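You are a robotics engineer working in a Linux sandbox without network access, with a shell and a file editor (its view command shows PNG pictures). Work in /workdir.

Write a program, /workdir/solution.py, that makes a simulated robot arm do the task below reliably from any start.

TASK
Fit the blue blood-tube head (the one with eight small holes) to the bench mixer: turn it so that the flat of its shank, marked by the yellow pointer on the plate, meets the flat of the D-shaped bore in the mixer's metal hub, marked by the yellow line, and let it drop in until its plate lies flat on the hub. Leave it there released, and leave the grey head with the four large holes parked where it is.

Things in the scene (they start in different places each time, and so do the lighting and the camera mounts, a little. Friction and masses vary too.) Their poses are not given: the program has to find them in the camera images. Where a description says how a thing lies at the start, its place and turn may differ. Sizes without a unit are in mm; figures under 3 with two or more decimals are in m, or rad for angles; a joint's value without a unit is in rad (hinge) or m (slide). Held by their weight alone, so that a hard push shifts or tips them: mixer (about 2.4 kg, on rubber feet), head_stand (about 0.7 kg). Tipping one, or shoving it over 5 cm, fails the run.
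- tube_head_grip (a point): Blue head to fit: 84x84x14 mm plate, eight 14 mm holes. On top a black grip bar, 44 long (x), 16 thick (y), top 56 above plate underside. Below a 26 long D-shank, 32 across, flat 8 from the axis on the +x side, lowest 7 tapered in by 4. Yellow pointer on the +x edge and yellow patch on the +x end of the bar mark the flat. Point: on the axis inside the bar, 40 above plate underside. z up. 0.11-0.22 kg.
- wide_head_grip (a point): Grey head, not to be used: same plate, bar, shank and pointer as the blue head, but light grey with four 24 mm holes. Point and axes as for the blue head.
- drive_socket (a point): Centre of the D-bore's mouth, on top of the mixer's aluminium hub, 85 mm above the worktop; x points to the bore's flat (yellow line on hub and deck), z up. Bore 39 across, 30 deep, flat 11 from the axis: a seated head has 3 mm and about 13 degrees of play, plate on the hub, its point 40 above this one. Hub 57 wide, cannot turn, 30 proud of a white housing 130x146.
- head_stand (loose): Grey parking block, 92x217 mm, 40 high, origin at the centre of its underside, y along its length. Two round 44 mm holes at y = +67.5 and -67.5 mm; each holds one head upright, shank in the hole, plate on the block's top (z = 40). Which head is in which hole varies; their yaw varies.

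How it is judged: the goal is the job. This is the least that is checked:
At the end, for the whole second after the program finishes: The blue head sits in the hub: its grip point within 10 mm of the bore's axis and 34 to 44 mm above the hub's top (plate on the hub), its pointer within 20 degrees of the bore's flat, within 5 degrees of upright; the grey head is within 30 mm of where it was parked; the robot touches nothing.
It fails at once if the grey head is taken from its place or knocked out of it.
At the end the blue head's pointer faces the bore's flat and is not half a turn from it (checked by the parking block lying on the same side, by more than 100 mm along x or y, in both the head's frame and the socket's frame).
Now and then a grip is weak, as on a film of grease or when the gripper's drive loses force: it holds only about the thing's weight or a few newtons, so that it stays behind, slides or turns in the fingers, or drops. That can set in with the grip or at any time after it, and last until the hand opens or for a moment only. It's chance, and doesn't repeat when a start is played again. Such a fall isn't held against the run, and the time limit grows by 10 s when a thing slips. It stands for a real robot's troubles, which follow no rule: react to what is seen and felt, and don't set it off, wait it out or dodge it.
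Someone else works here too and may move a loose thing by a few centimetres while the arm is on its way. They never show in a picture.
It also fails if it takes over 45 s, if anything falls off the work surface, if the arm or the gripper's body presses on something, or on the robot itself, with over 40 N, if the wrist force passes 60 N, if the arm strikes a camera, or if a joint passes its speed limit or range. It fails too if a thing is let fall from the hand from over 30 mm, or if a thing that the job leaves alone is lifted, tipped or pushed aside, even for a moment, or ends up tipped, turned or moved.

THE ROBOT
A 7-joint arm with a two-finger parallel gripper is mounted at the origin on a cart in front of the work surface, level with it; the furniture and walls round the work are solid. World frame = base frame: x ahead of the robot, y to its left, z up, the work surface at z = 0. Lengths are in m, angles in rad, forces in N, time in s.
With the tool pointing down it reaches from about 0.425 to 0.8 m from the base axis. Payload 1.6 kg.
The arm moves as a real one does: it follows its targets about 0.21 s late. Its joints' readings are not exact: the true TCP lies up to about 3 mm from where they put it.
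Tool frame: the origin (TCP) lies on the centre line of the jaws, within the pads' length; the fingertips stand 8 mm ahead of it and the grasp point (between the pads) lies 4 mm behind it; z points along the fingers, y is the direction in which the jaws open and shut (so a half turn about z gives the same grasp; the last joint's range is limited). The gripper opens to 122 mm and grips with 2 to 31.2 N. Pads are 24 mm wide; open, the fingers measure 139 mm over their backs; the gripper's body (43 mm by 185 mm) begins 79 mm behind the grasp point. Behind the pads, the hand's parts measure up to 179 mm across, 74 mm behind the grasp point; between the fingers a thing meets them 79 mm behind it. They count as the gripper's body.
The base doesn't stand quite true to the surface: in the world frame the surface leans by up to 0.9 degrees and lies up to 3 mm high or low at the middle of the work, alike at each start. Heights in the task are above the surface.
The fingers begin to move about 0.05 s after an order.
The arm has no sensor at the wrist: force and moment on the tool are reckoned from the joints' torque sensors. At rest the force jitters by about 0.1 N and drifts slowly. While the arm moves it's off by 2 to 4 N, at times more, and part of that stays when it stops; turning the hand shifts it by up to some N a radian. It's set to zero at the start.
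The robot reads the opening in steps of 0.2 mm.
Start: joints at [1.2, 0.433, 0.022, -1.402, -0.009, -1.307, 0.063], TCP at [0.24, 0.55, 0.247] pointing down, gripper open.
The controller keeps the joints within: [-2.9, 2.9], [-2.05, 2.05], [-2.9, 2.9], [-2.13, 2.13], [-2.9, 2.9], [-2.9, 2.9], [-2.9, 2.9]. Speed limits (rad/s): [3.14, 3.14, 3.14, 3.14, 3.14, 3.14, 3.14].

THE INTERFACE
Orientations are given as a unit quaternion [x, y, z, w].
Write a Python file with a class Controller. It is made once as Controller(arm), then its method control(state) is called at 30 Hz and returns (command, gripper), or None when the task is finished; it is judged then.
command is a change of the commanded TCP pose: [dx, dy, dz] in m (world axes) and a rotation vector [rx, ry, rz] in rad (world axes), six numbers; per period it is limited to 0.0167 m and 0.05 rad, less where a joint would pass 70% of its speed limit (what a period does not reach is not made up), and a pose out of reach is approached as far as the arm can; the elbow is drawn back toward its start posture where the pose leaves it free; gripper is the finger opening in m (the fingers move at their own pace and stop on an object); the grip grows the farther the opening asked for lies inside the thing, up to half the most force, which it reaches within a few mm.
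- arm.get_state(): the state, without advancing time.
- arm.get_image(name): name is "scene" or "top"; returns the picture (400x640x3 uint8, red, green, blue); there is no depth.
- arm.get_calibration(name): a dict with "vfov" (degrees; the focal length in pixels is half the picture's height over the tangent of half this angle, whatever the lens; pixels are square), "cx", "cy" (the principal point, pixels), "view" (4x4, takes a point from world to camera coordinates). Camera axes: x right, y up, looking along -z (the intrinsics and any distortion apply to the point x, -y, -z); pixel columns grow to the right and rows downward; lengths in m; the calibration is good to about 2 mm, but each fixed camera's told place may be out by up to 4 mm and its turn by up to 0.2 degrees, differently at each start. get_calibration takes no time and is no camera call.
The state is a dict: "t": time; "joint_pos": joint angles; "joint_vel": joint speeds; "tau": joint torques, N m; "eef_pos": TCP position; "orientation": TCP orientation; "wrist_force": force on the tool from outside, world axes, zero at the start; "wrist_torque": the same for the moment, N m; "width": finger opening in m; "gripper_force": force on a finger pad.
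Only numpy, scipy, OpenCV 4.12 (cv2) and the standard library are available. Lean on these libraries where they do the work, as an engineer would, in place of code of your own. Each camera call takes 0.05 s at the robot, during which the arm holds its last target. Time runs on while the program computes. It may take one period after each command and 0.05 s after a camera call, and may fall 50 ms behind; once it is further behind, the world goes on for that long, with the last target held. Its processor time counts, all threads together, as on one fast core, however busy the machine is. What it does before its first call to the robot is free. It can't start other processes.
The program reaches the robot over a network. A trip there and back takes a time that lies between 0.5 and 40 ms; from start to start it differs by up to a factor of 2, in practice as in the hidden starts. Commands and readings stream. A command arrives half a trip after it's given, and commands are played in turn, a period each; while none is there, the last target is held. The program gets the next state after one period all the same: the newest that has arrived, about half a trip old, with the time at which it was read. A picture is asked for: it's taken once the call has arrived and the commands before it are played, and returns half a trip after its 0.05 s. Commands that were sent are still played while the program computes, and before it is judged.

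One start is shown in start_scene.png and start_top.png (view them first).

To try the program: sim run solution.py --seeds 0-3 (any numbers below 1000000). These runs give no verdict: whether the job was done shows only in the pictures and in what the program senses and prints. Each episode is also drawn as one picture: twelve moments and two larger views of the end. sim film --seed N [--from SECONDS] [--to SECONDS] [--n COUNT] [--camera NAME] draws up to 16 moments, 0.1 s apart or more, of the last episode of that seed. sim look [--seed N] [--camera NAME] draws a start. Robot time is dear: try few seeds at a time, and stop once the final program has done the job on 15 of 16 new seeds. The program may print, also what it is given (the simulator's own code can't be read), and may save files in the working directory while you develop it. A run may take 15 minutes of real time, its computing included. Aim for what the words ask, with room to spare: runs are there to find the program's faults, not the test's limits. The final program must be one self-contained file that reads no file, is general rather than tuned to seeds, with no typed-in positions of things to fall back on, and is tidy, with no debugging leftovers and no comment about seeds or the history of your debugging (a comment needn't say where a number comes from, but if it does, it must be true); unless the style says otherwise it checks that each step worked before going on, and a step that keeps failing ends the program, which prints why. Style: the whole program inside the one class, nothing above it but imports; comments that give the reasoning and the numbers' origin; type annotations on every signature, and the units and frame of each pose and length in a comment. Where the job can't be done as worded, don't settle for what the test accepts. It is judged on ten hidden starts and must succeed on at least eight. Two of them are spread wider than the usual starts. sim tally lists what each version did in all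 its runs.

View /workdir/start_scene.png

View /workdir/start_top.png

```bash
cd /workdir; ls -la; sim --help; sim run --help; sim look --help; sim film --help; python3 -V; nproc
```

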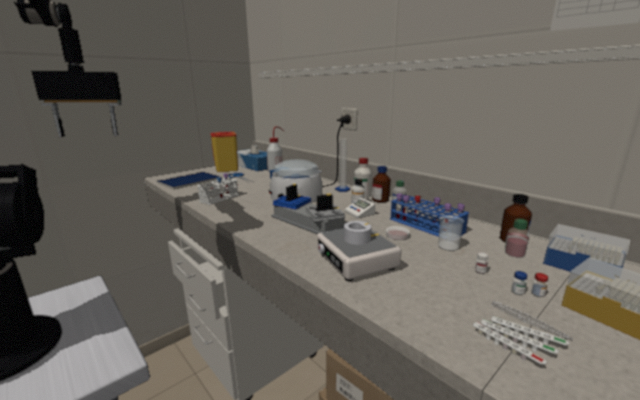

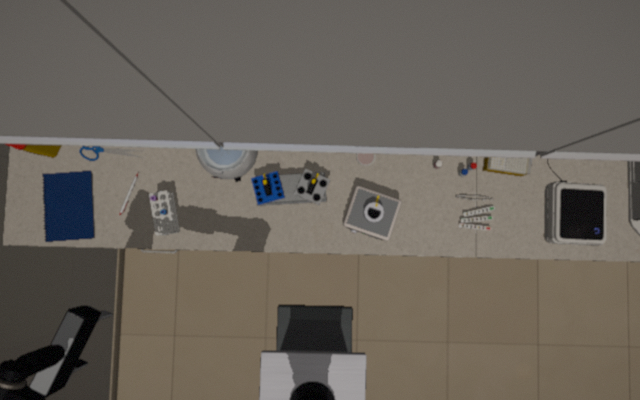

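```text
total 664
drwxr-xr-x  3 agent agent   4096 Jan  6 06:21 .
drwxr-xr-x 23 root  root    4096 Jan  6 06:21 ..
drwxr-xr-x  2 agent agent   4096 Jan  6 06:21 pics
-rw-r--r--  1 agent agent 340649 Jan  1  1970 start_scene.png
-rw-r--r--  1 agent agent 320765 Jan  1  1970 start_top.png
usage: sim [-h] {run,look,film,tally} ...

positional arguments:
  {run,look,film,tally}

options:
  -h, --help            show this help message and exit
usage: sim run [-h] [--seeds SEEDS] [--film] program

positional arguments:
  program

options:
  -h, --help     show this help message and exit
  --seeds SEEDS
  --film
usage: sim look [-h] [--seed SEED] [--camera CAMERA]

options:
  -h, --help       show this help message and exit
  --seed SEED
  --camera CAMERA
usage: sim film [-h] [--seed SEED] [--from START] [--to STOP] [--n N]
                [--camera CAMERA]

options:
  -h, --help       show this help message and exit
  --seed SEED
  --from START
  --to STOP
  --n N
  --camera CAMERA
Python 3.13.15
4
```

```bash
cd /workdir; mkdir -p data; cat > grab.py <<'E'
import numpy as np, pickle, time, os
class Controller:
    def __init__(s, arm):
        s.arm=arm
        d={'state':arm.get_state()}
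        for n in ('top','scene'):
            d[n]=[arm.get_image(n) for _ in range(4)]
            d['c'+n]=arm.get_calibration(n)
        print(d['state'],d['ctop'],d['cscene'],arm.get_state()['t'])
        k=len(os.listdir('/workdir/data'))
        pickle.dump(d,open(f'/workdir/data/s{k}.pkl','wb'))
    def control(s,st): return None
E
sim run grab.py --seeds 0-0; ls data pics; python3 -c "import cv2,scipy,matplotlib"
```

```text
seed 0: ran (1.77 s)
  peaks (forces smoothed over 0.04 s; joint_speed as a share of its limit): {'wrist_N': 0.04, 'joint_speed': 0.0}
  printed:
    {'t': 0.0, 'joint_pos': array([ 1.19678767,  0.43318112,  0.02575926, -1.40943242, -0.00605292,
           -1.30370779,  0.06401169]), 'joint_vel': array([-0.00227709, -0.00283114, -0.00230041,  0.00056352, -0.00066835,
            0.0027217 ,  0.00248442]), 'tau': array([-1.39784596e-01, -2.57383991e+01, -1.01736301e+00,  7.81961179e+00,
           -3.88297026e-01, -4.96986305e-03,  9.53779540e-03]), 'eef_pos': array([0.23806603, 0.5485701 , 0.24316364]), 'orientation': array([ 8.37062166e-01,  5.47097306e-01, -3.32964155e-03, -6.17491619e-04]), 'wrist_force': array([0., 0., 0.]), 'wrist_torque': array([-0.00227379, -0.00147077, -0.00342014]), 'gripper_force': 0.0, 'width': 0.12185700000000001} {'vfov': 47.4692758561001, 'cx': 321.747939462619, 'cy': 204.8515548071862, 'view': array([[ 0.00409715, -0.99996323,  0.0075329 ,  0.01493041],
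           [ 0.9964845 ,  0.00471301,  0.08364462, -0.62409171],
           [-0.08367705,  0.00716371,  0.99646718, -1.3420709 ],
           [ 0.        ,  0.        ,  0.        ,  1.        ]])} {'vfov': 61.92510173422156, 'cx': 319.0893794365392, 'cy': 201.97784531165982, 'view': array([[ 0.74877202, -0.66234687, -0.02524054, -0.45185018],
           [ 0.24205126,  0.23778791,  0.94067428, -0.21539675],
           [-0.61705077, -0.71046008,  0.33837083, -0.50290463],
           [ 0.        ,  0.        ,  0.        ,  1.        ]])} 0.4667
1 run
data:
s0.pkl

pics:
Traceback (most recent call last):
  File "<string>", line 1, in <module>
    import cv2,scipy,matplotlib
ModuleNotFoundError: No module named 'matplotlib'
```

```bash
cd /workdir; sim run grab.py --seeds 1-9 | grep -E "seed|runs"; cat > v.py <<'E'
import pickle,cv2,numpy as np,glob
rows=[]
for k in range(10):
    d=pickle.load(open(f'data/s{k}.pkl','rb'))
    for n in('top','scene'):
        V=d['c'+n]['view'];print(k,n,np.round(-V[:3,:3].T@V[:3,3],3),round(d['c'+n]['vfov'],2),np.std(d[n][0].astype(float)-d[n][1])/1.414, d['c'+n].keys())
    t=np.mean(d['top'],0)[130:270,200:440]; s=np.mean(d['scene'],0)[160:300,220:460]
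    rows.append(cv2.resize(np.hstack([t,s]),None,fx=3.5,fy=3.5,interpolation=cv2.INTER_CUBIC).clip(0,255).astype(np.uint8)[...,::-1])
cv2.imwrite('a.png',np.vstack(rows[:3]));cv2.imwrite('b.png',np.vstack(rows[3:6]));cv2.imwrite('c.png',np.vstack(rows[6:]))
E
python3 v.py; ls pics
```

View /workdir/a.png

View /workdir/b.png

View /workdir/c.png

```text
seed 1: ran (1.81 s)
seed 2: ran (1.76 s)
seed 3: ran (1.77 s)
seed 4: ran (1.79 s)
seed 5: ran (1.77 s)
seed 6: ran (1.8 s)
seed 7: ran (1.78 s)
seed 8: ran (1.77 s)
seed 9: ran (1.78 s)
0 top [0.51  0.027 1.389] 47.47 1.2032420468991263 dict_keys(['vfov', 'cx', 'cy', 'view'])
0 scene [ 0.08  -0.605  0.361] 61.93 1.1675885214227935 dict_keys(['vfov', 'cx', 'cy', 'view'])
1 top [0.496 0.01  1.413] 47.47 1.2629424678626349 dict_keys(['vfov', 'cx', 'cy', 'view'])
1 scene [ 0.076 -0.607  0.372] 61.93 1.3234139480646259 dict_keys(['vfov', 'cx', 'cy', 'view'])
2 top [0.512 0.016 1.387] 47.47 1.2584112516381827 dict_keys(['vfov', 'cx', 'cy', 'view'])
2 scene [ 0.095 -0.588  0.366] 61.93 1.2682853485040968 dict_keys(['vfov', 'cx', 'cy', 'view'])
3 top [0.512 0.009 1.409] 47.47 1.2343588062090982 dict_keys(['vfov', 'cx', 'cy', 'view'])
3 scene [ 0.085 -0.596  0.376] 61.93 1.3351785229567008 dict_keys(['vfov', 'cx', 'cy', 'view'])
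4 top [0.514 0.015 1.384] 47.47 1.2145006591226803 dict_keys(['vfov', 'cx', 'cy', 'view'])
4 scene [ 0.092 -0.584  0.386] 61.93 1.2460411481481524 dict_keys(['vfov', 'cx', 'cy', 'view'])
5 top [0.487 0.015 1.413] 47.47 1.2884537453896867 dict_keys(['vfov', 'cx', 'cy', 'view'])
5 scene [ 0.086 -0.579  0.363] 61.93 1.2745181817257978 dict_keys(['vfov', 'cx', 'cy', 'view'])
6 top [ 0.496 -0.004  1.413] 47.47 1.311932895960616 dict_keys(['vfov', 'cx', 'cy', 'view'])
6 scene [ 0.097 -0.579  0.387] 61.93 1.2756616003247314 dict_keys(['vfov', 'cx', 'cy', 'view'])
7 top [0.486 0.023 1.403] 47.47 1.2493650049992142 dict_keys(['vfov', 'cx', 'cy', 'view'])
7 scene [ 0.064 -0.587  0.383] 61.93 1.2286904041199143 dict_keys(['vfov', 'cx', 'cy', 'view'])
8 top [0.514 0.026 1.383] 47.47 1.3485605859590297 dict_keys(['vfov', 'cx', 'cy', 'view'])
8 scene [ 0.067 -0.6    0.36 ] 61.93 1.2043460030258237 dict_keys(['vfov', 'cx', 'cy', 'view'])
9 top [0.484 0.009 1.409] 47.47 1.270474774354221 dict_keys(['vfov', 'cx', 'cy', 'view'])
9 scene [ 0.078 -0.574  0.363] 61.93 1.2501899396065081 dict_keys(['vfov', 'cx', 'cy', 'view'])
```

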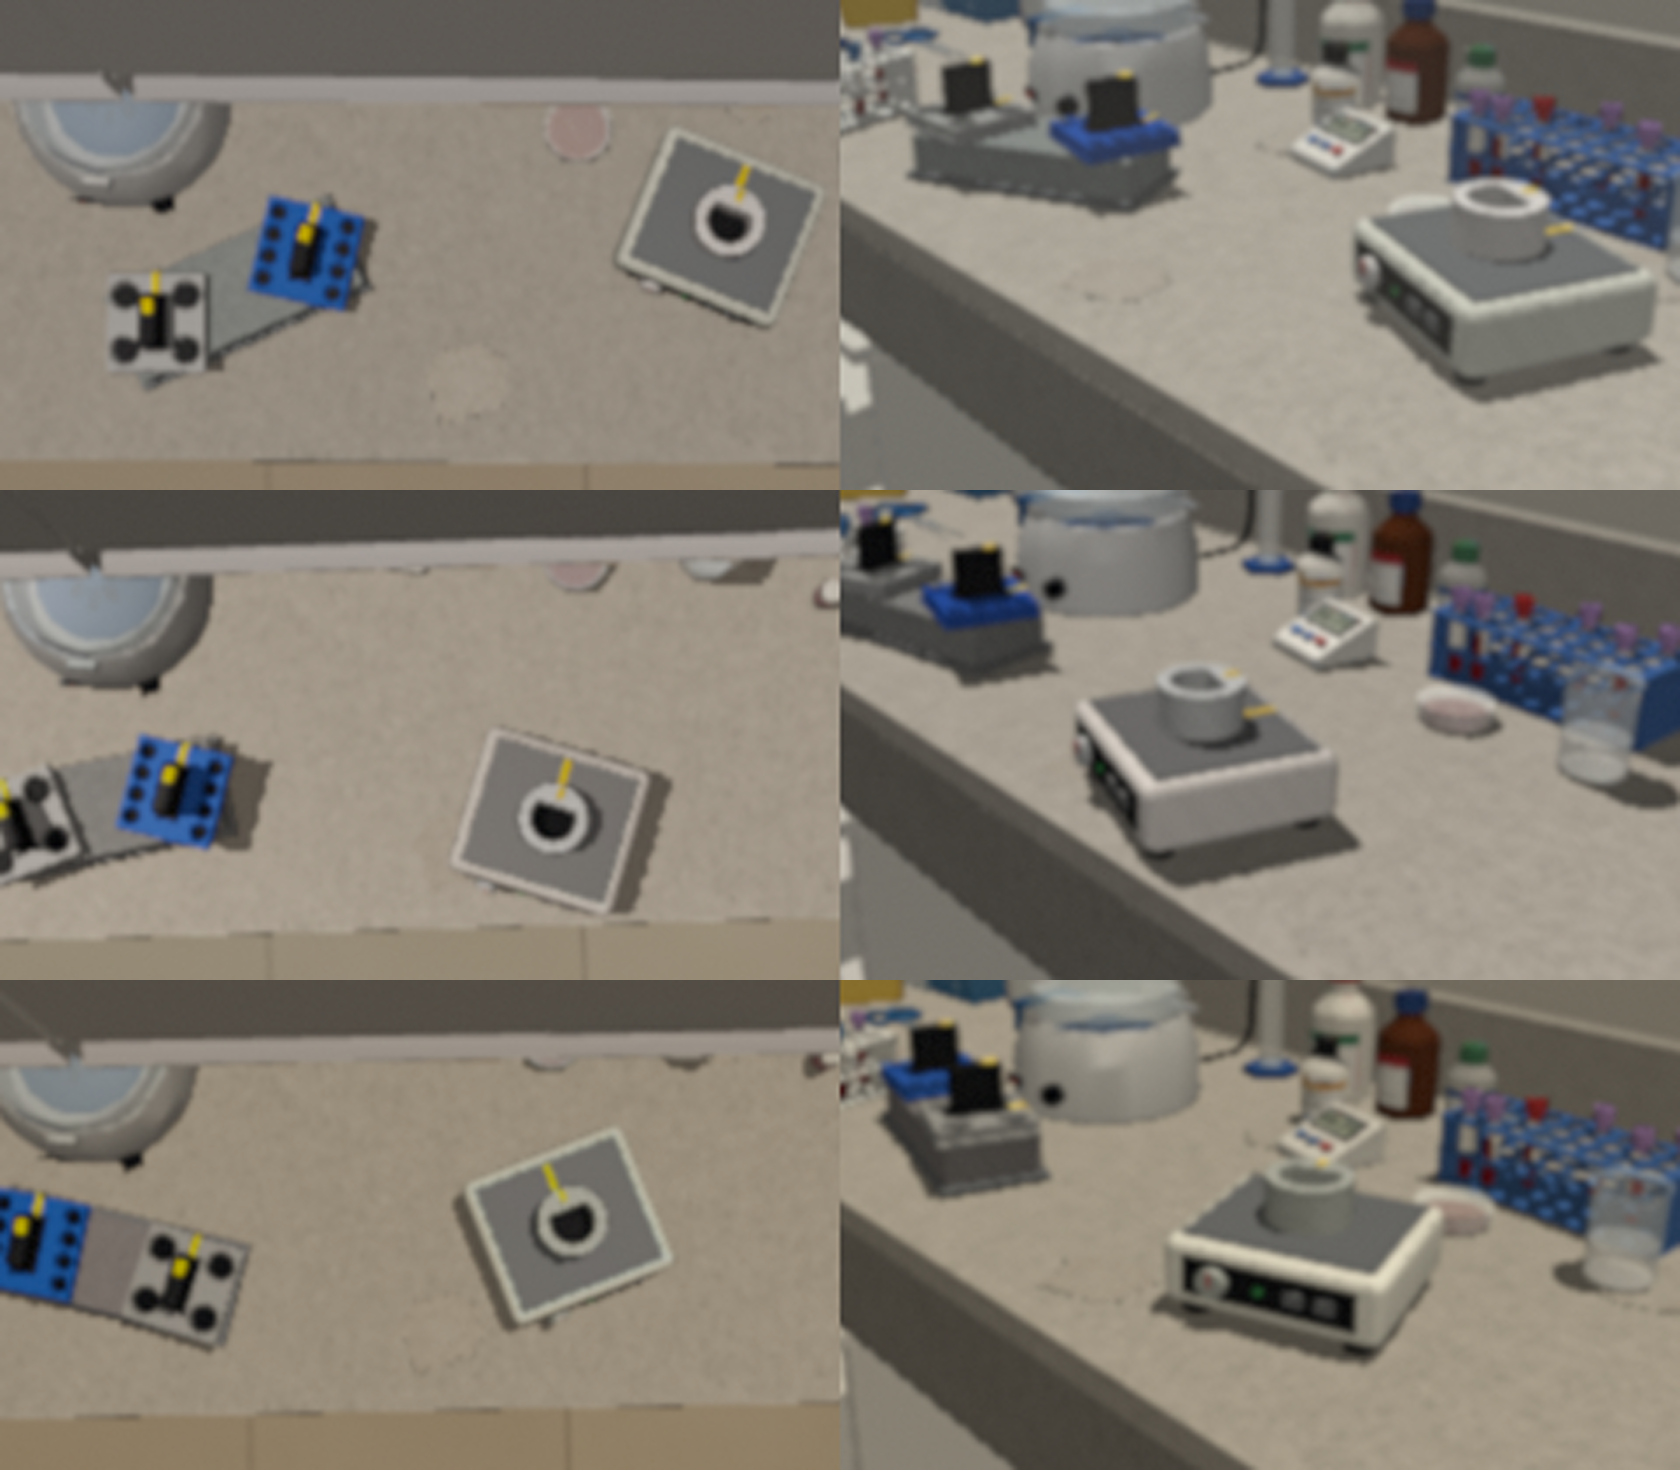

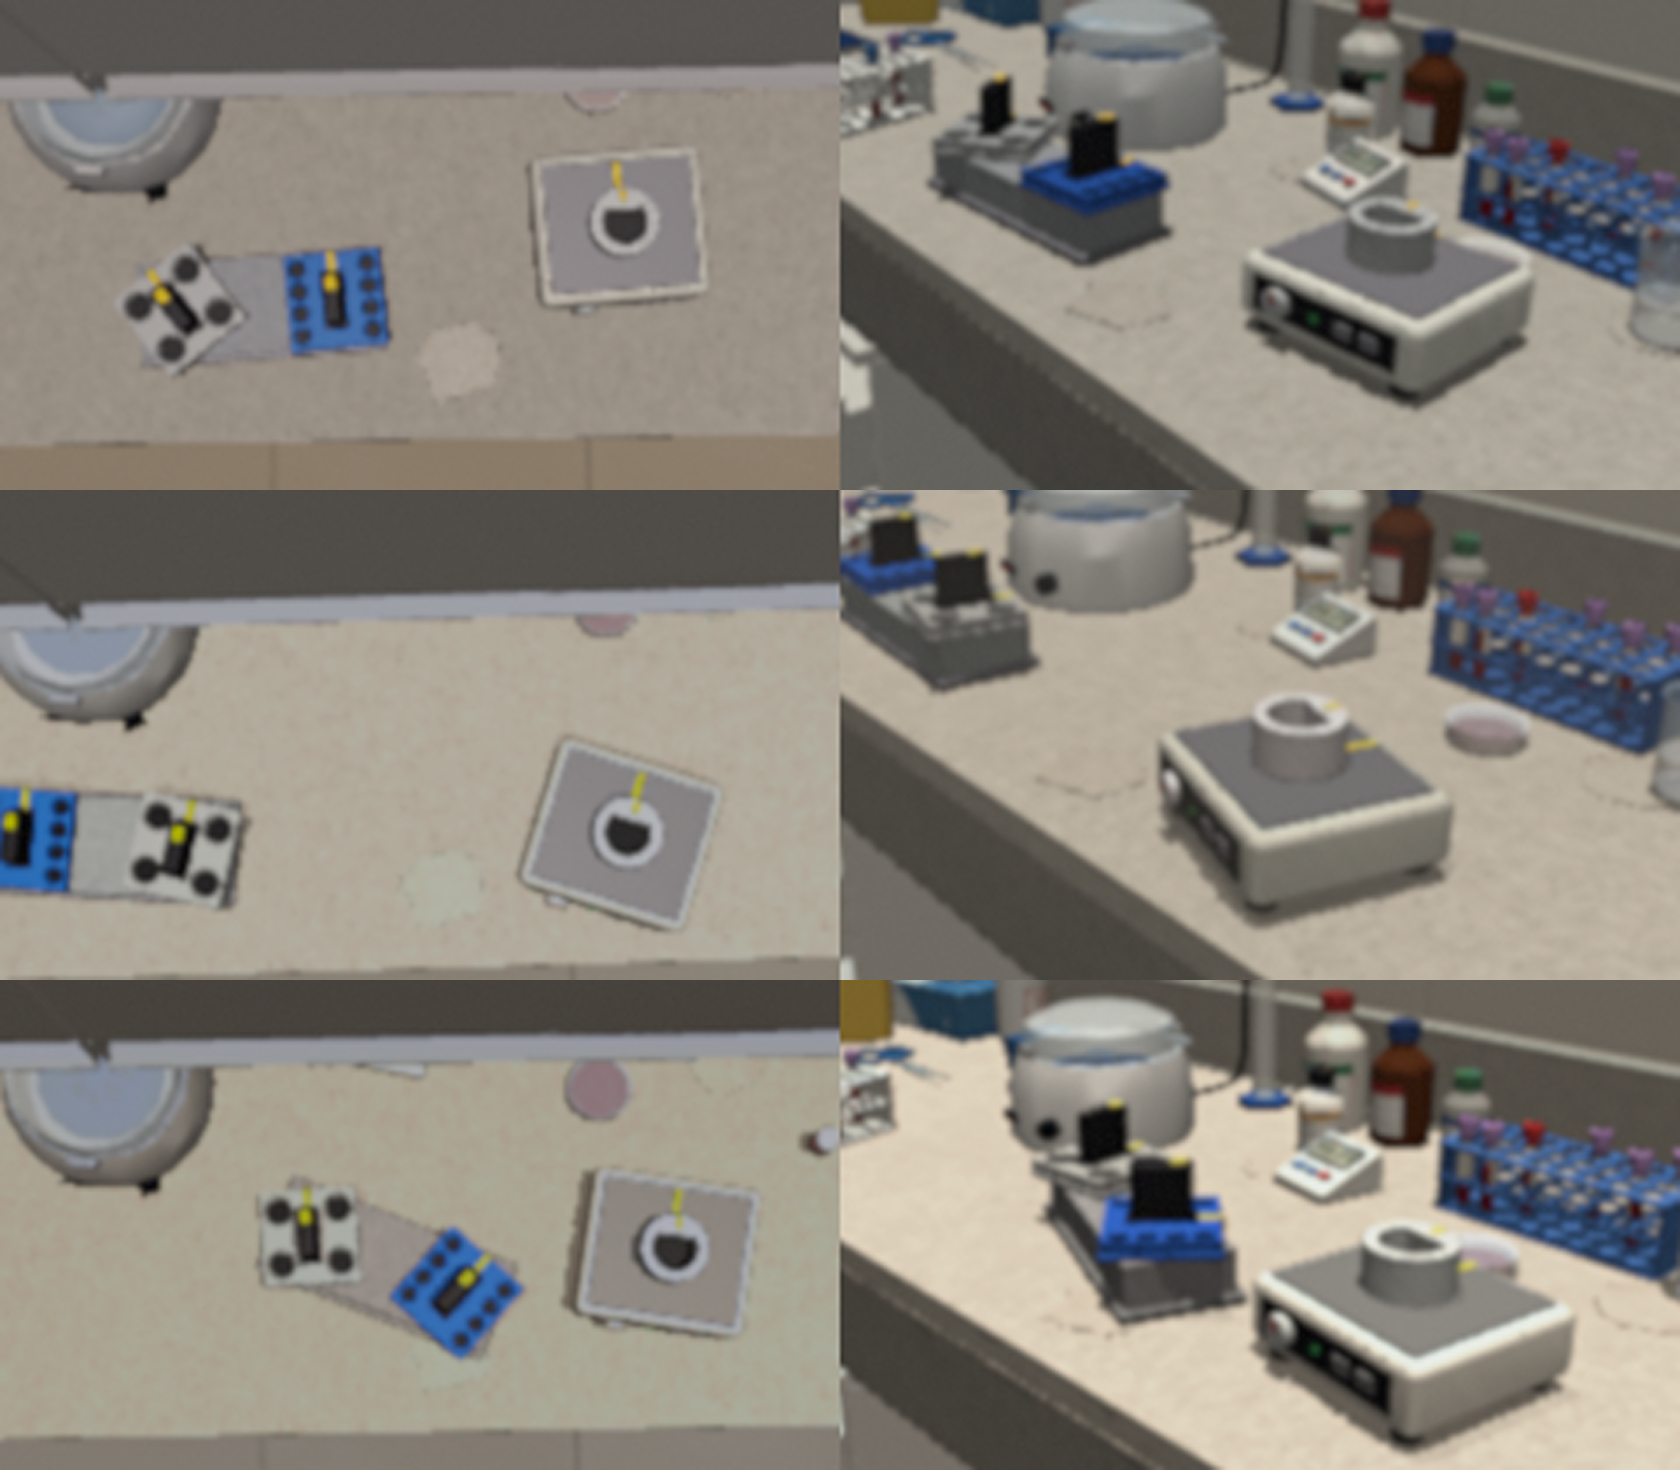

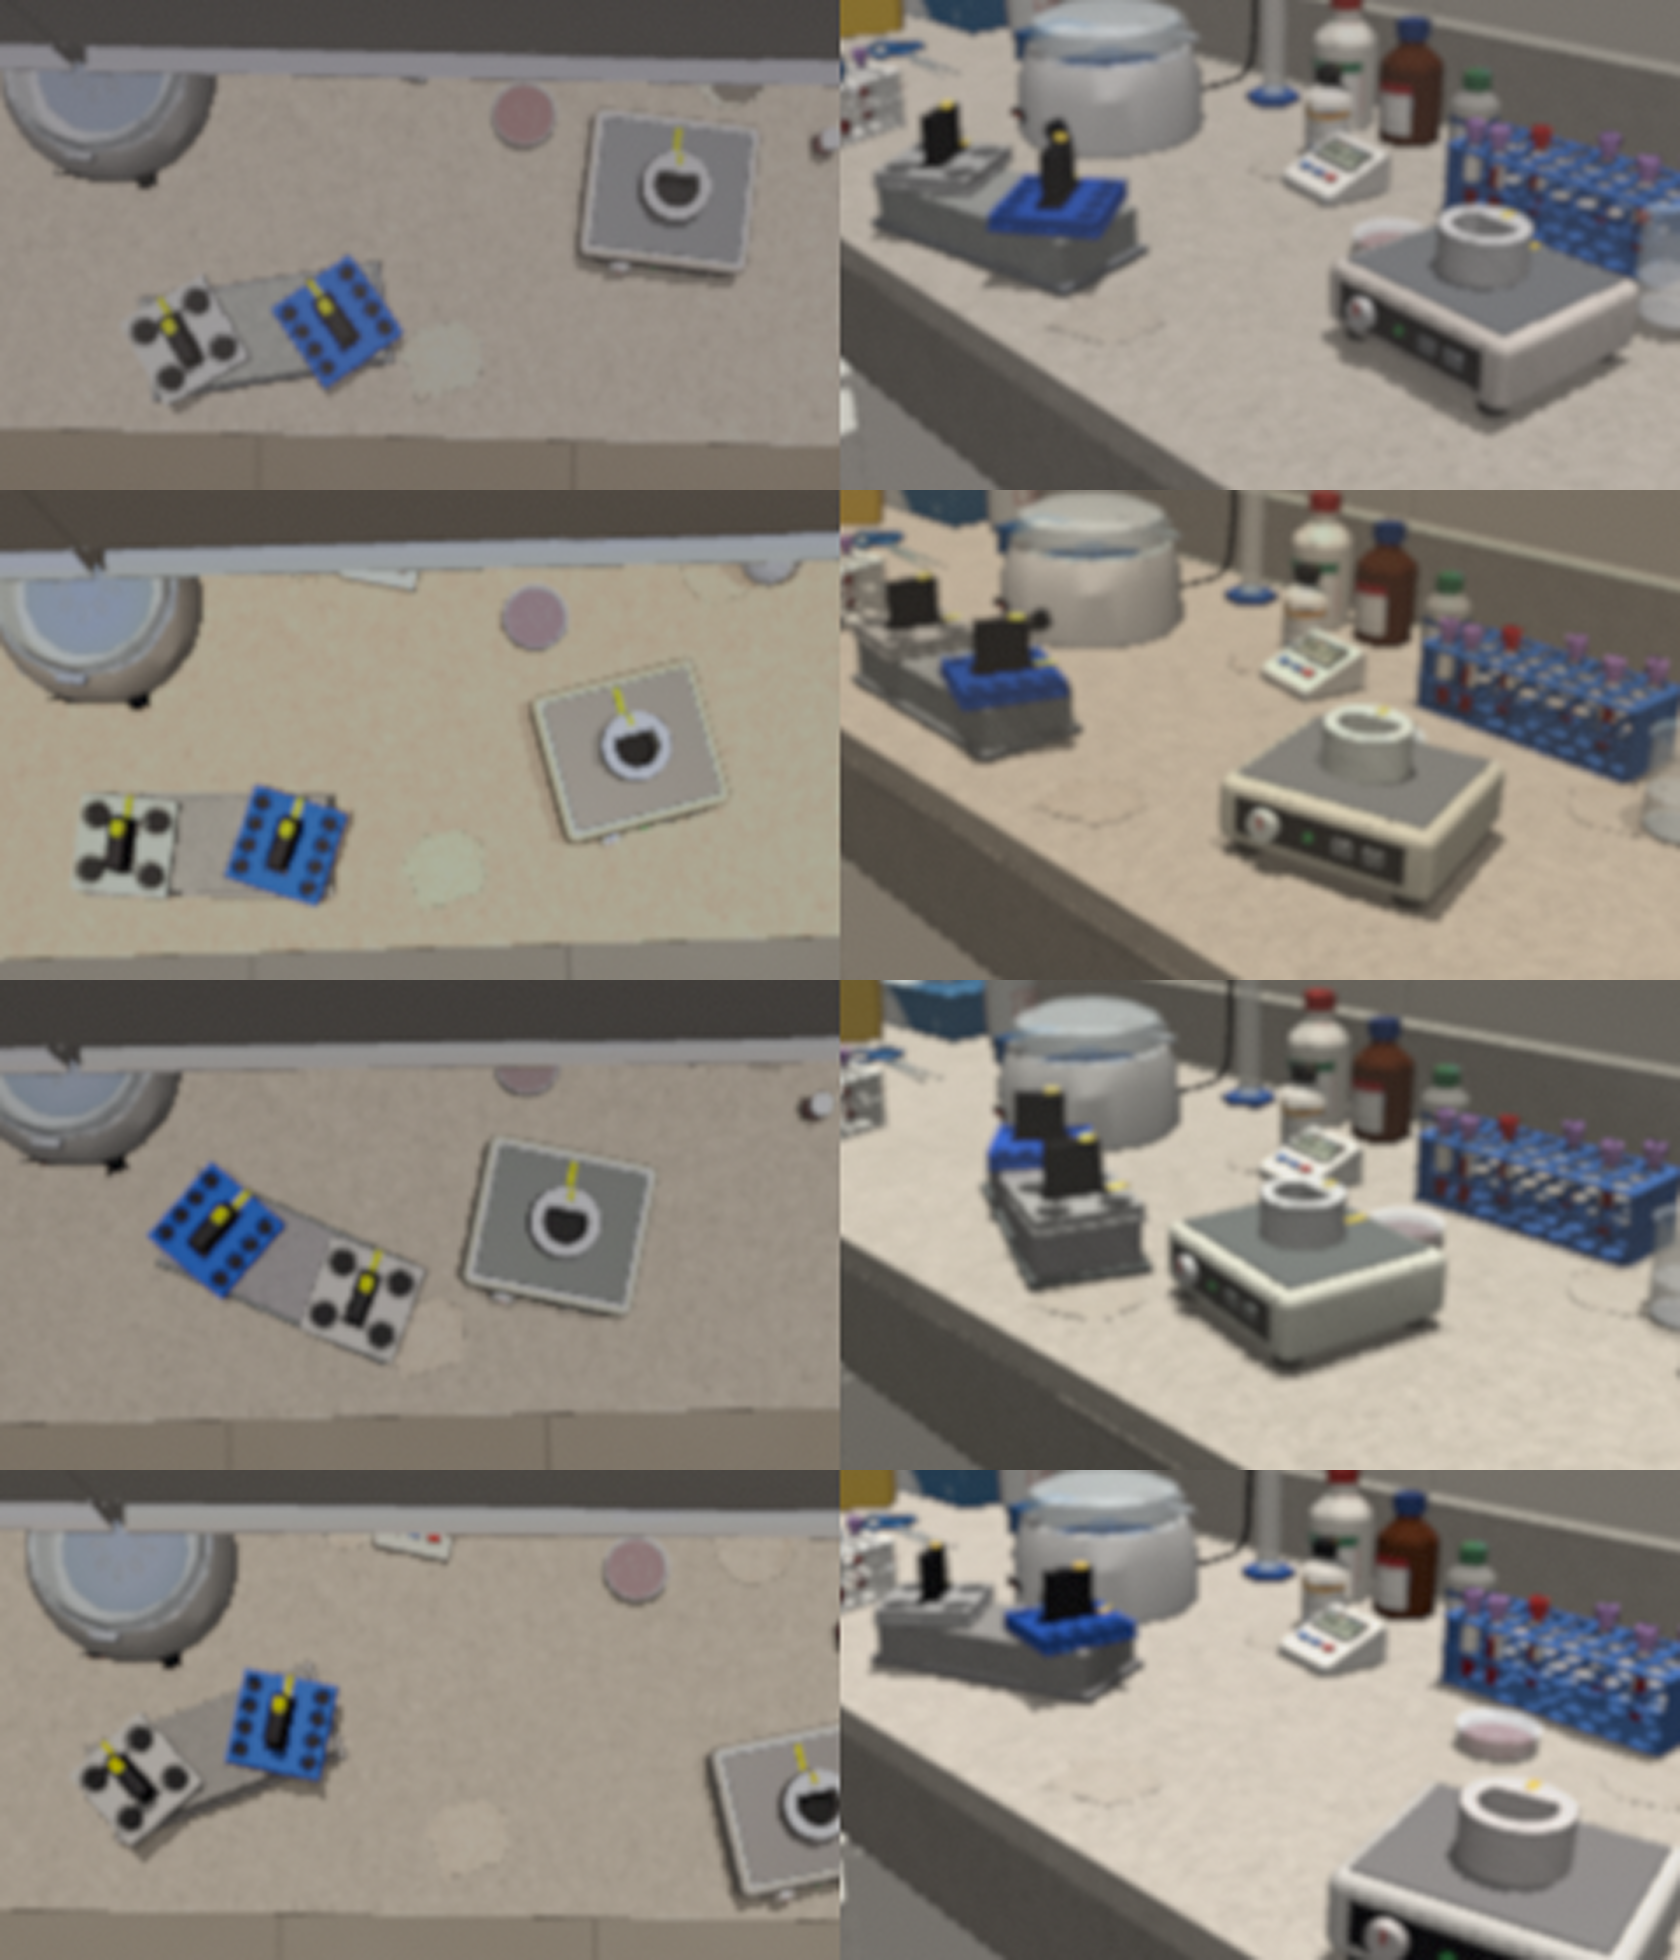

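```bash
cd /workdir; cat > u.py <<'E'
import pickle,cv2,numpy as np
def load(k): return pickle.load(open(f'data/s{k}.pkl','rb'))
def proj(c,P):
    q=np.asarray(P)@c['view'][:3,:3].T+c['view'][:3,3]; f=200/np.tan(np.radians(c['vfov'])/2)
    return np.stack([c['cx']+f*q[...,0]/-q[...,2],c['cy']-f*q[...,1]/-q[...,2]],-1)
def ray(c,u,v):
    f=200/np.tan(np.radians(c['vfov'])/2);R=c['view'][:3,:3]
    return -R.T@c['view'][:3,3], R.T@np.array([(u-c['cx'])/f,-(v-c['cy'])/f,-1])
def back(c,u,v,z):
    o,d=ray(c,u,v); return o+d*(z-o[2])/d[2]
E
cat > v2.py <<'E'
from u import *
d=load(0)
cv2.imwrite('a.png',np.vstack([cv2.resize(d[n][0][...,::-1],None,fx=2,fy=2,interpolation=cv2.INTER_CUBIC) for n in('top','scene')]))
for z in (0.3,0.35,0.4,0.45,0.5):
    p=back(d['ctop'],350,158,z); print(p,proj(d['cscene'],p))
rows=[]
for k in range(10):
    d=load(k); im=np.mean(d['top'],0).astype(np.float32)
    b=cv2.GaussianBlur(im[...,2]-im[...,0],(0,0),7)[150:260,180:400]; v,u=np.unravel_index(b.argmax(),b.shape)
    p=back(d['ctop'],u+180,v+150,.054);print(k,p)
    g=np.arange(-.06,.06,.0004)
    P=np.stack(np.broadcast_arrays(p[0]-g[:,None],p[1]-g[None],.054),-1)
    rows.append(cv2.remap(im,proj(d['ctop'],P).astype(np.float32),None,cv2.INTER_CUBIC))
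cv2.imwrite('b.png',np.vstack([np.hstack(rows[:5]),np.hstack(rows[5:])])[...,::-1].clip(0,255).astype(np.uint8))
E
python3 v2.py
```

View /workdir/a.png

View /workdir/b.png

```text
[ 0.71538635 -0.04840974  0.3       ] [363.74719853 107.77658446]
[ 0.70593864 -0.04492645  0.35      ] [360.39433322  86.07754206]
[ 0.69649093 -0.04144317  0.4       ] [356.86442425  63.23271017]
[ 0.68704322 -0.03795988  0.45      ] [353.14306852  39.14887489]
[ 0.6775955 -0.0344766  0.5      ] [349.21425705  13.72242948]
0 [0.61188077 0.12304793 0.054     ]
1 [0.56000874 0.22088948 0.054     ]
2 [0.58132019 0.31619022 0.054     ]
3 [0.55812652 0.0834985  0.054     ]
4 [0.55561234 0.32001475 0.054     ]
5 [ 0.55708968 -0.01542526  0.054     ]
6 [0.53935536 0.06536207 0.054     ]
7 [0.52566188 0.11573301 0.054     ]
8 [0.59479669 0.15927147 0.054     ]
9 [0.60412803 0.14232752 0.054     ]
```

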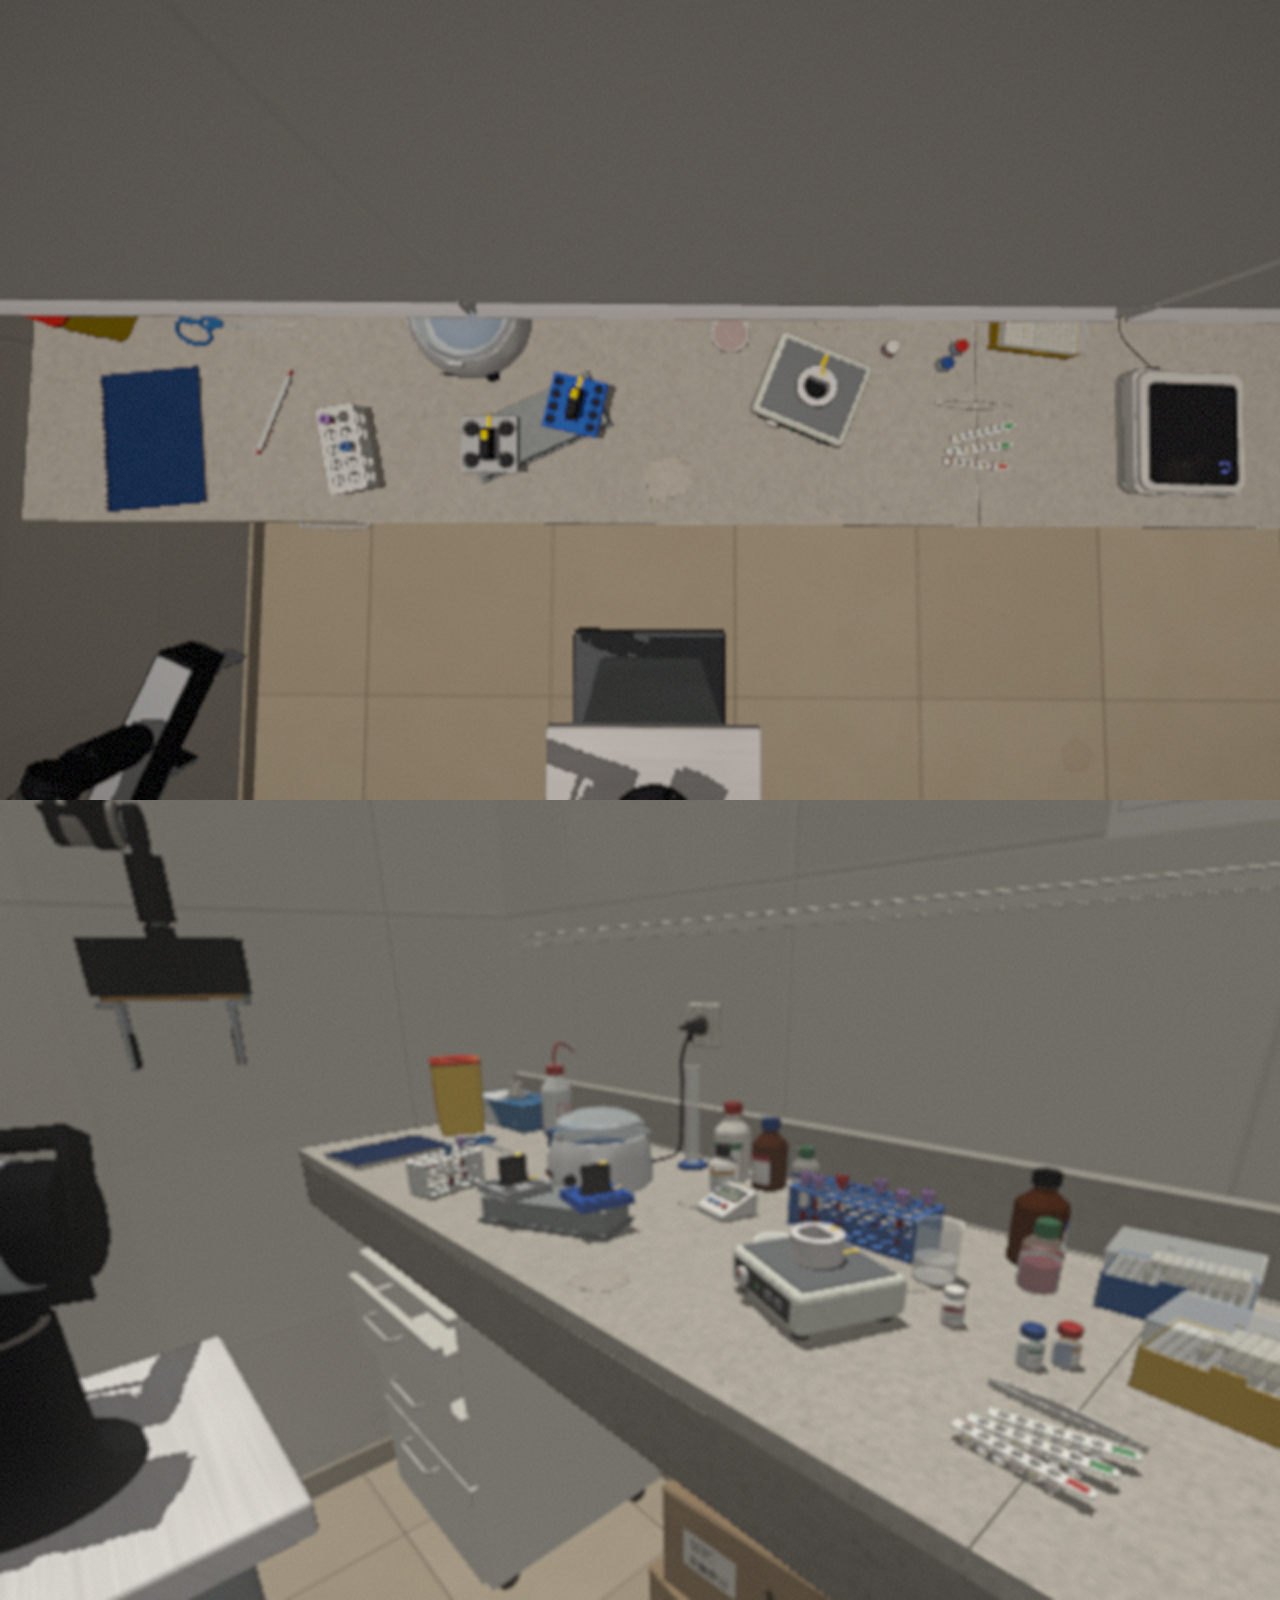

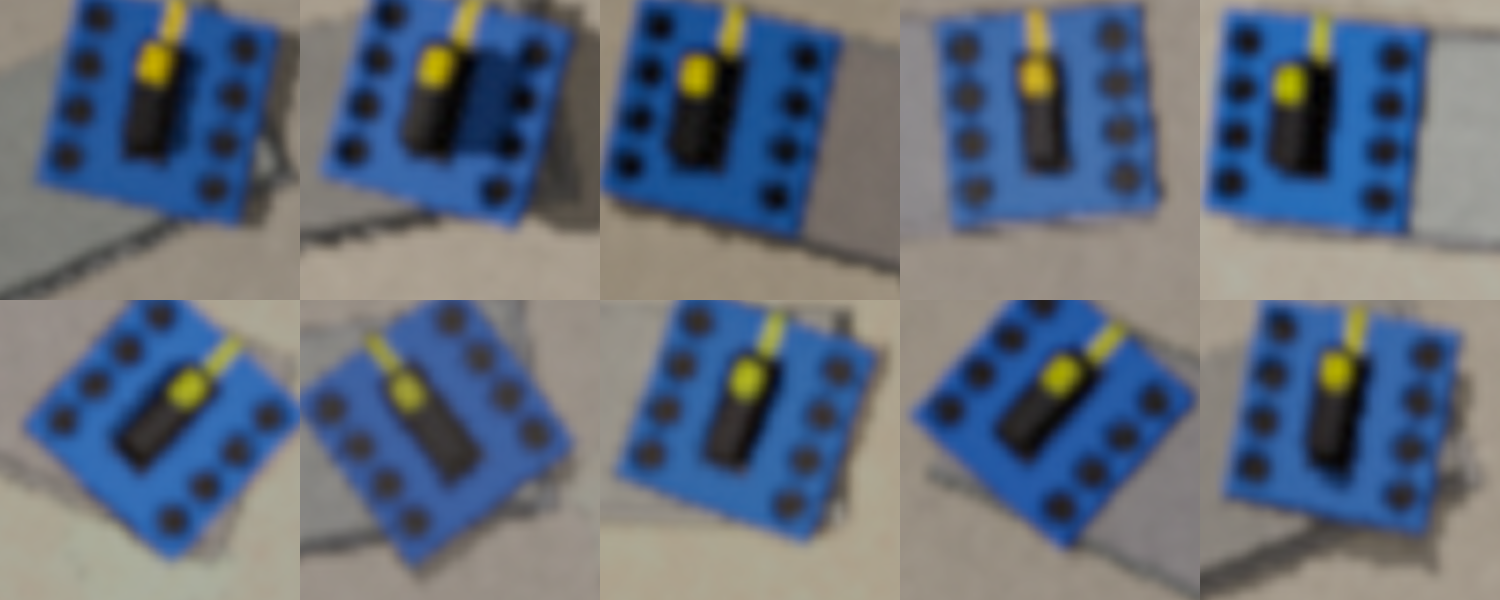

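```bash
cd /workdir; cat > v3.py <<'E'
from u import *
from scipy import ndimage as ni
from scipy.optimize import least_squares
# rough poses -> averaged rectified views in the object frames, to read the marks' sizes
H=[];M=[]
g=np.arange(-.09,.09,.00025)
def rect(d,im,p,yaw,z):
    c,s=np.cos(yaw),np.sin(yaw);X,Y=np.broadcast_arrays(-g[:,None],-g[None])
    P=np.stack([p[0]+c*X-s*Y,p[1]+s*X+c*Y,X*0+z],-1)
    return cv2.remap(im,proj(d['ctop'],P).astype(np.float32),None,cv2.INTER_CUBIC)
for k in (0,3,5,6,7,8):
    d=load(k); im=np.mean(d['top'],0).astype(np.float32);c=d['ctop']
    b=im[...,2]-(im[...,0]+im[...,1])/2
    m=np.zeros_like(b,np.uint8);m[165:250,200:400]=b[165:250,200:400]>35
    n,l,st,ce=cv2.connectedComponentsWithStats(m);i=1+st[1:,4].argmax();v,u=np.nonzero(l==i)
    P=np.array([back(c,a,b_,.054)[:2] for a,b_ in zip(u,v)],np.float32);(x,y),wh,a=cv2.minAreaRect(P);a=np.radians((a+45)%90-45)
    H.append(rect(d,im,(x,y),a,.054));print(k,x,y,wh,a)
    L=im.mean(2);dk=np.zeros_like(m);dk[165:250,345:450]=L[165:250,345:450]<65
    dk=cv2.morphologyEx(dk,cv2.MORPH_OPEN,np.ones((5,5)));v,u=np.nonzero(dk);p=back(c,u.mean(),v.mean(),.085)
    yy=np.zeros_like(m);v0,u0=int(v.mean()),int(u.mean());yy[v0-22:v0+22,u0-22:u0+22]=b[v0-22:v0+22,u0-22:u0+22]<-55
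    v,u=np.nonzero(yy);q=back(c,u.mean(),v.mean(),.06);a=np.arctan2(*(q-p)[1::-1]);print('  hub',p,a)
    M.append(rect(d,im,p,a,.085))
o=np.hstack([np.mean(H,0),np.mean(M,0)])[...,::-1].clip(0,255).astype(np.uint8).copy()
for x0 in(0,720):
  for t in range(0,720,40):
    for s in range(0,720,40): cv2.circle(o,(x0+t,s),1,(0,0,255),-1)
cv2.imwrite('a.png',o)
E
python3 v3.py; sim look --seed 6 --camera foo
```

View /workdir/a.png

```text
0 0.6302061080932617 0.11980148404836655 (0.08369317650794983, 0.08454446494579315) -0.23117130420852963
  hub [ 0.65276065 -0.22787304  0.085     ] -0.4517456507321588
3 0.5723636150360107 0.0854865312576294 (0.08285901695489883, 0.08296293765306473) 0.08230423615246386
  hub [ 0.63049429 -0.15951767  0.085     ] 0.07108911175937005
5 0.569371223449707 -0.021090075373649597 (0.08265109360218048, 0.08371888846158981) -0.7349702094713891
  hub [ 0.59829732 -0.20490922  0.085     ] -0.16778818853726443
6 0.5501096844673157 0.07185730338096619 (0.08300033211708069, 0.08271672576665878) 0.6159215158436397
  hub [ 0.66699753 -0.21074822  0.085     ] -0.12927073030864575
7 0.540586531162262 0.11728886514902115 (0.08263029903173447, 0.08286085724830627) -0.33923958492480055
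  hub [ 0.61112285 -0.18000625  0.085     ] 0.23868055604956903
8 0.6122027039527893 0.1581760048866272 (0.08269799500703812, 0.08420827984809875) -0.7184214596156913
  hub [ 0.61026474 -0.12995603  0.085     ] -0.2268435295931815
refused: cameras: scene, top
```

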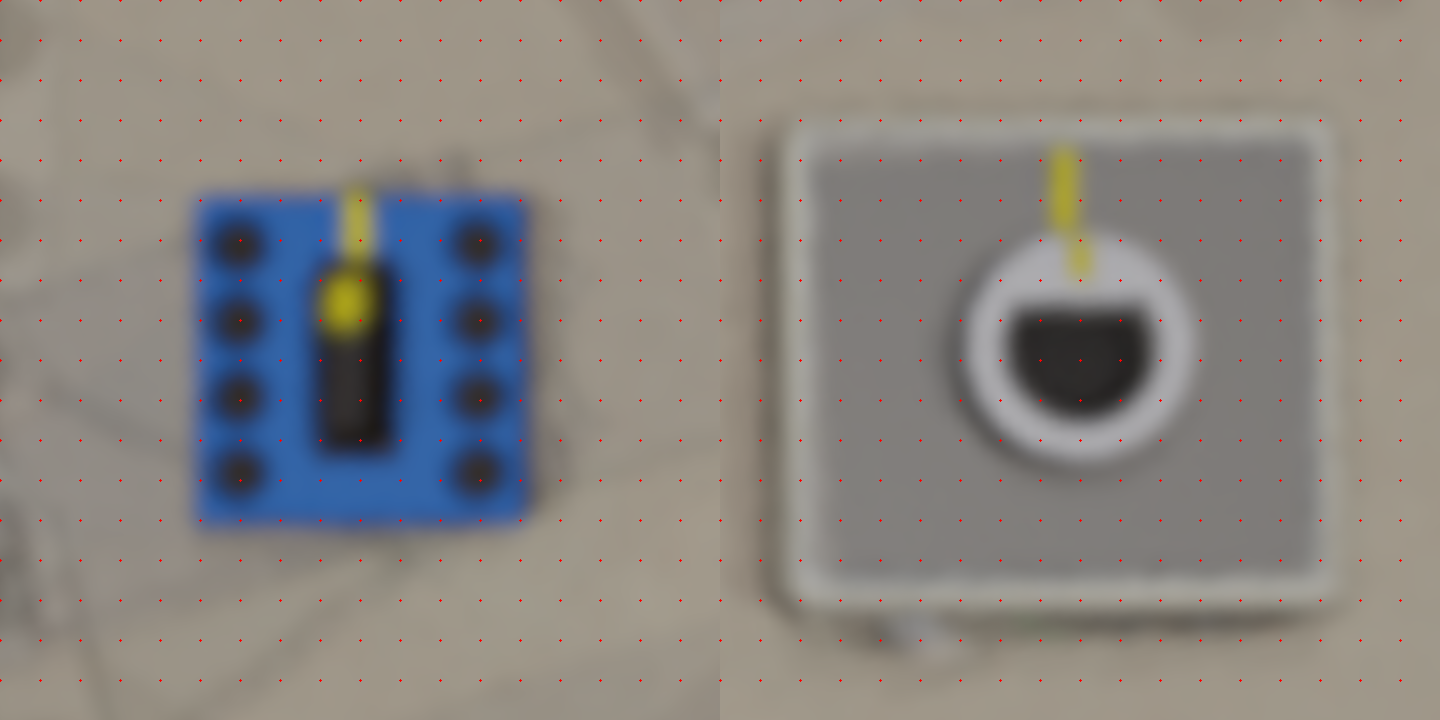

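```bash
cd /workdir; cat > v4.py <<'E'
from u import *
o=[]
for k in (1,5,8):
    d=load(k); im=np.mean(d['scene'],0).mean(2)[:130,200:]
    im=((im-np.median(im))*6+128).clip(0,255).astype(np.uint8)
    im=cv2.cvtColor(cv2.resize(im,None,fx=3.5,fy=3.5,interpolation=cv2.INTER_CUBIC),cv2.COLOR_GRAY2BGR)
    t=np.mean(d['top'],0).mean(2)[:,345]; e=np.diff(t[135:175]); 
    up=135.5+e.argmax(); print(k,np.round(t[140:170]),up)
    for z,col in((.4,(0,0,255)),(.45,(0,255,0)),(.5,(255,0,0))):
        p=back(d['ctop'],345,up+8,z);print(p)
        for y in np.arange(-.4,1.2,.1):
            q=(proj(d['cscene'],[p[0],y,z])-[200,0])*3.5; cv2.circle(im,tuple(q.astype(int)),3,col,-1)
    o.append(im)
cv2.imwrite('a.png',np.vstack(o))
E
python3 v4.py
```

View /workdir/a.png

```text
1 [ 71.  71.  69.  92. 139. 159. 160. 158. 157. 157. 154. 152. 149. 148.
 148. 149. 149. 150. 150. 151. 150. 150. 149. 149. 149. 149. 149. 149.
 149. 147.] 143.5
[ 0.69664535 -0.04971512  0.4       ]
[ 0.686759   -0.04678779  0.45      ]
[ 0.67687265 -0.04386046  0.5       ]
5 [ 67.  67.  66.  66.  67.  96. 137. 154. 156. 155. 154. 154. 156. 160.
 162. 162. 161. 160. 160. 160. 160. 161. 161. 162. 161. 161. 161. 161.
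 161. 161.] 145.5
[ 0.69589845 -0.04918368  0.4       ]
[ 0.68560968 -0.04600627  0.45      ]
[ 0.6753209  -0.04282886  0.5       ]
8 [ 64.  64.  63.  62.  62.  62.  69. 100. 131. 145. 145. 144. 145. 140.
 120. 109. 111. 114. 114. 115. 109.  99. 114. 135. 143. 144. 143. 142.
 140. 140.] 147.5
[ 0.6836774  -0.05917755  0.4       ]
[ 0.67502469 -0.05484466  0.45      ]
[ 0.66637197 -0.05051177  0.5       ]
```

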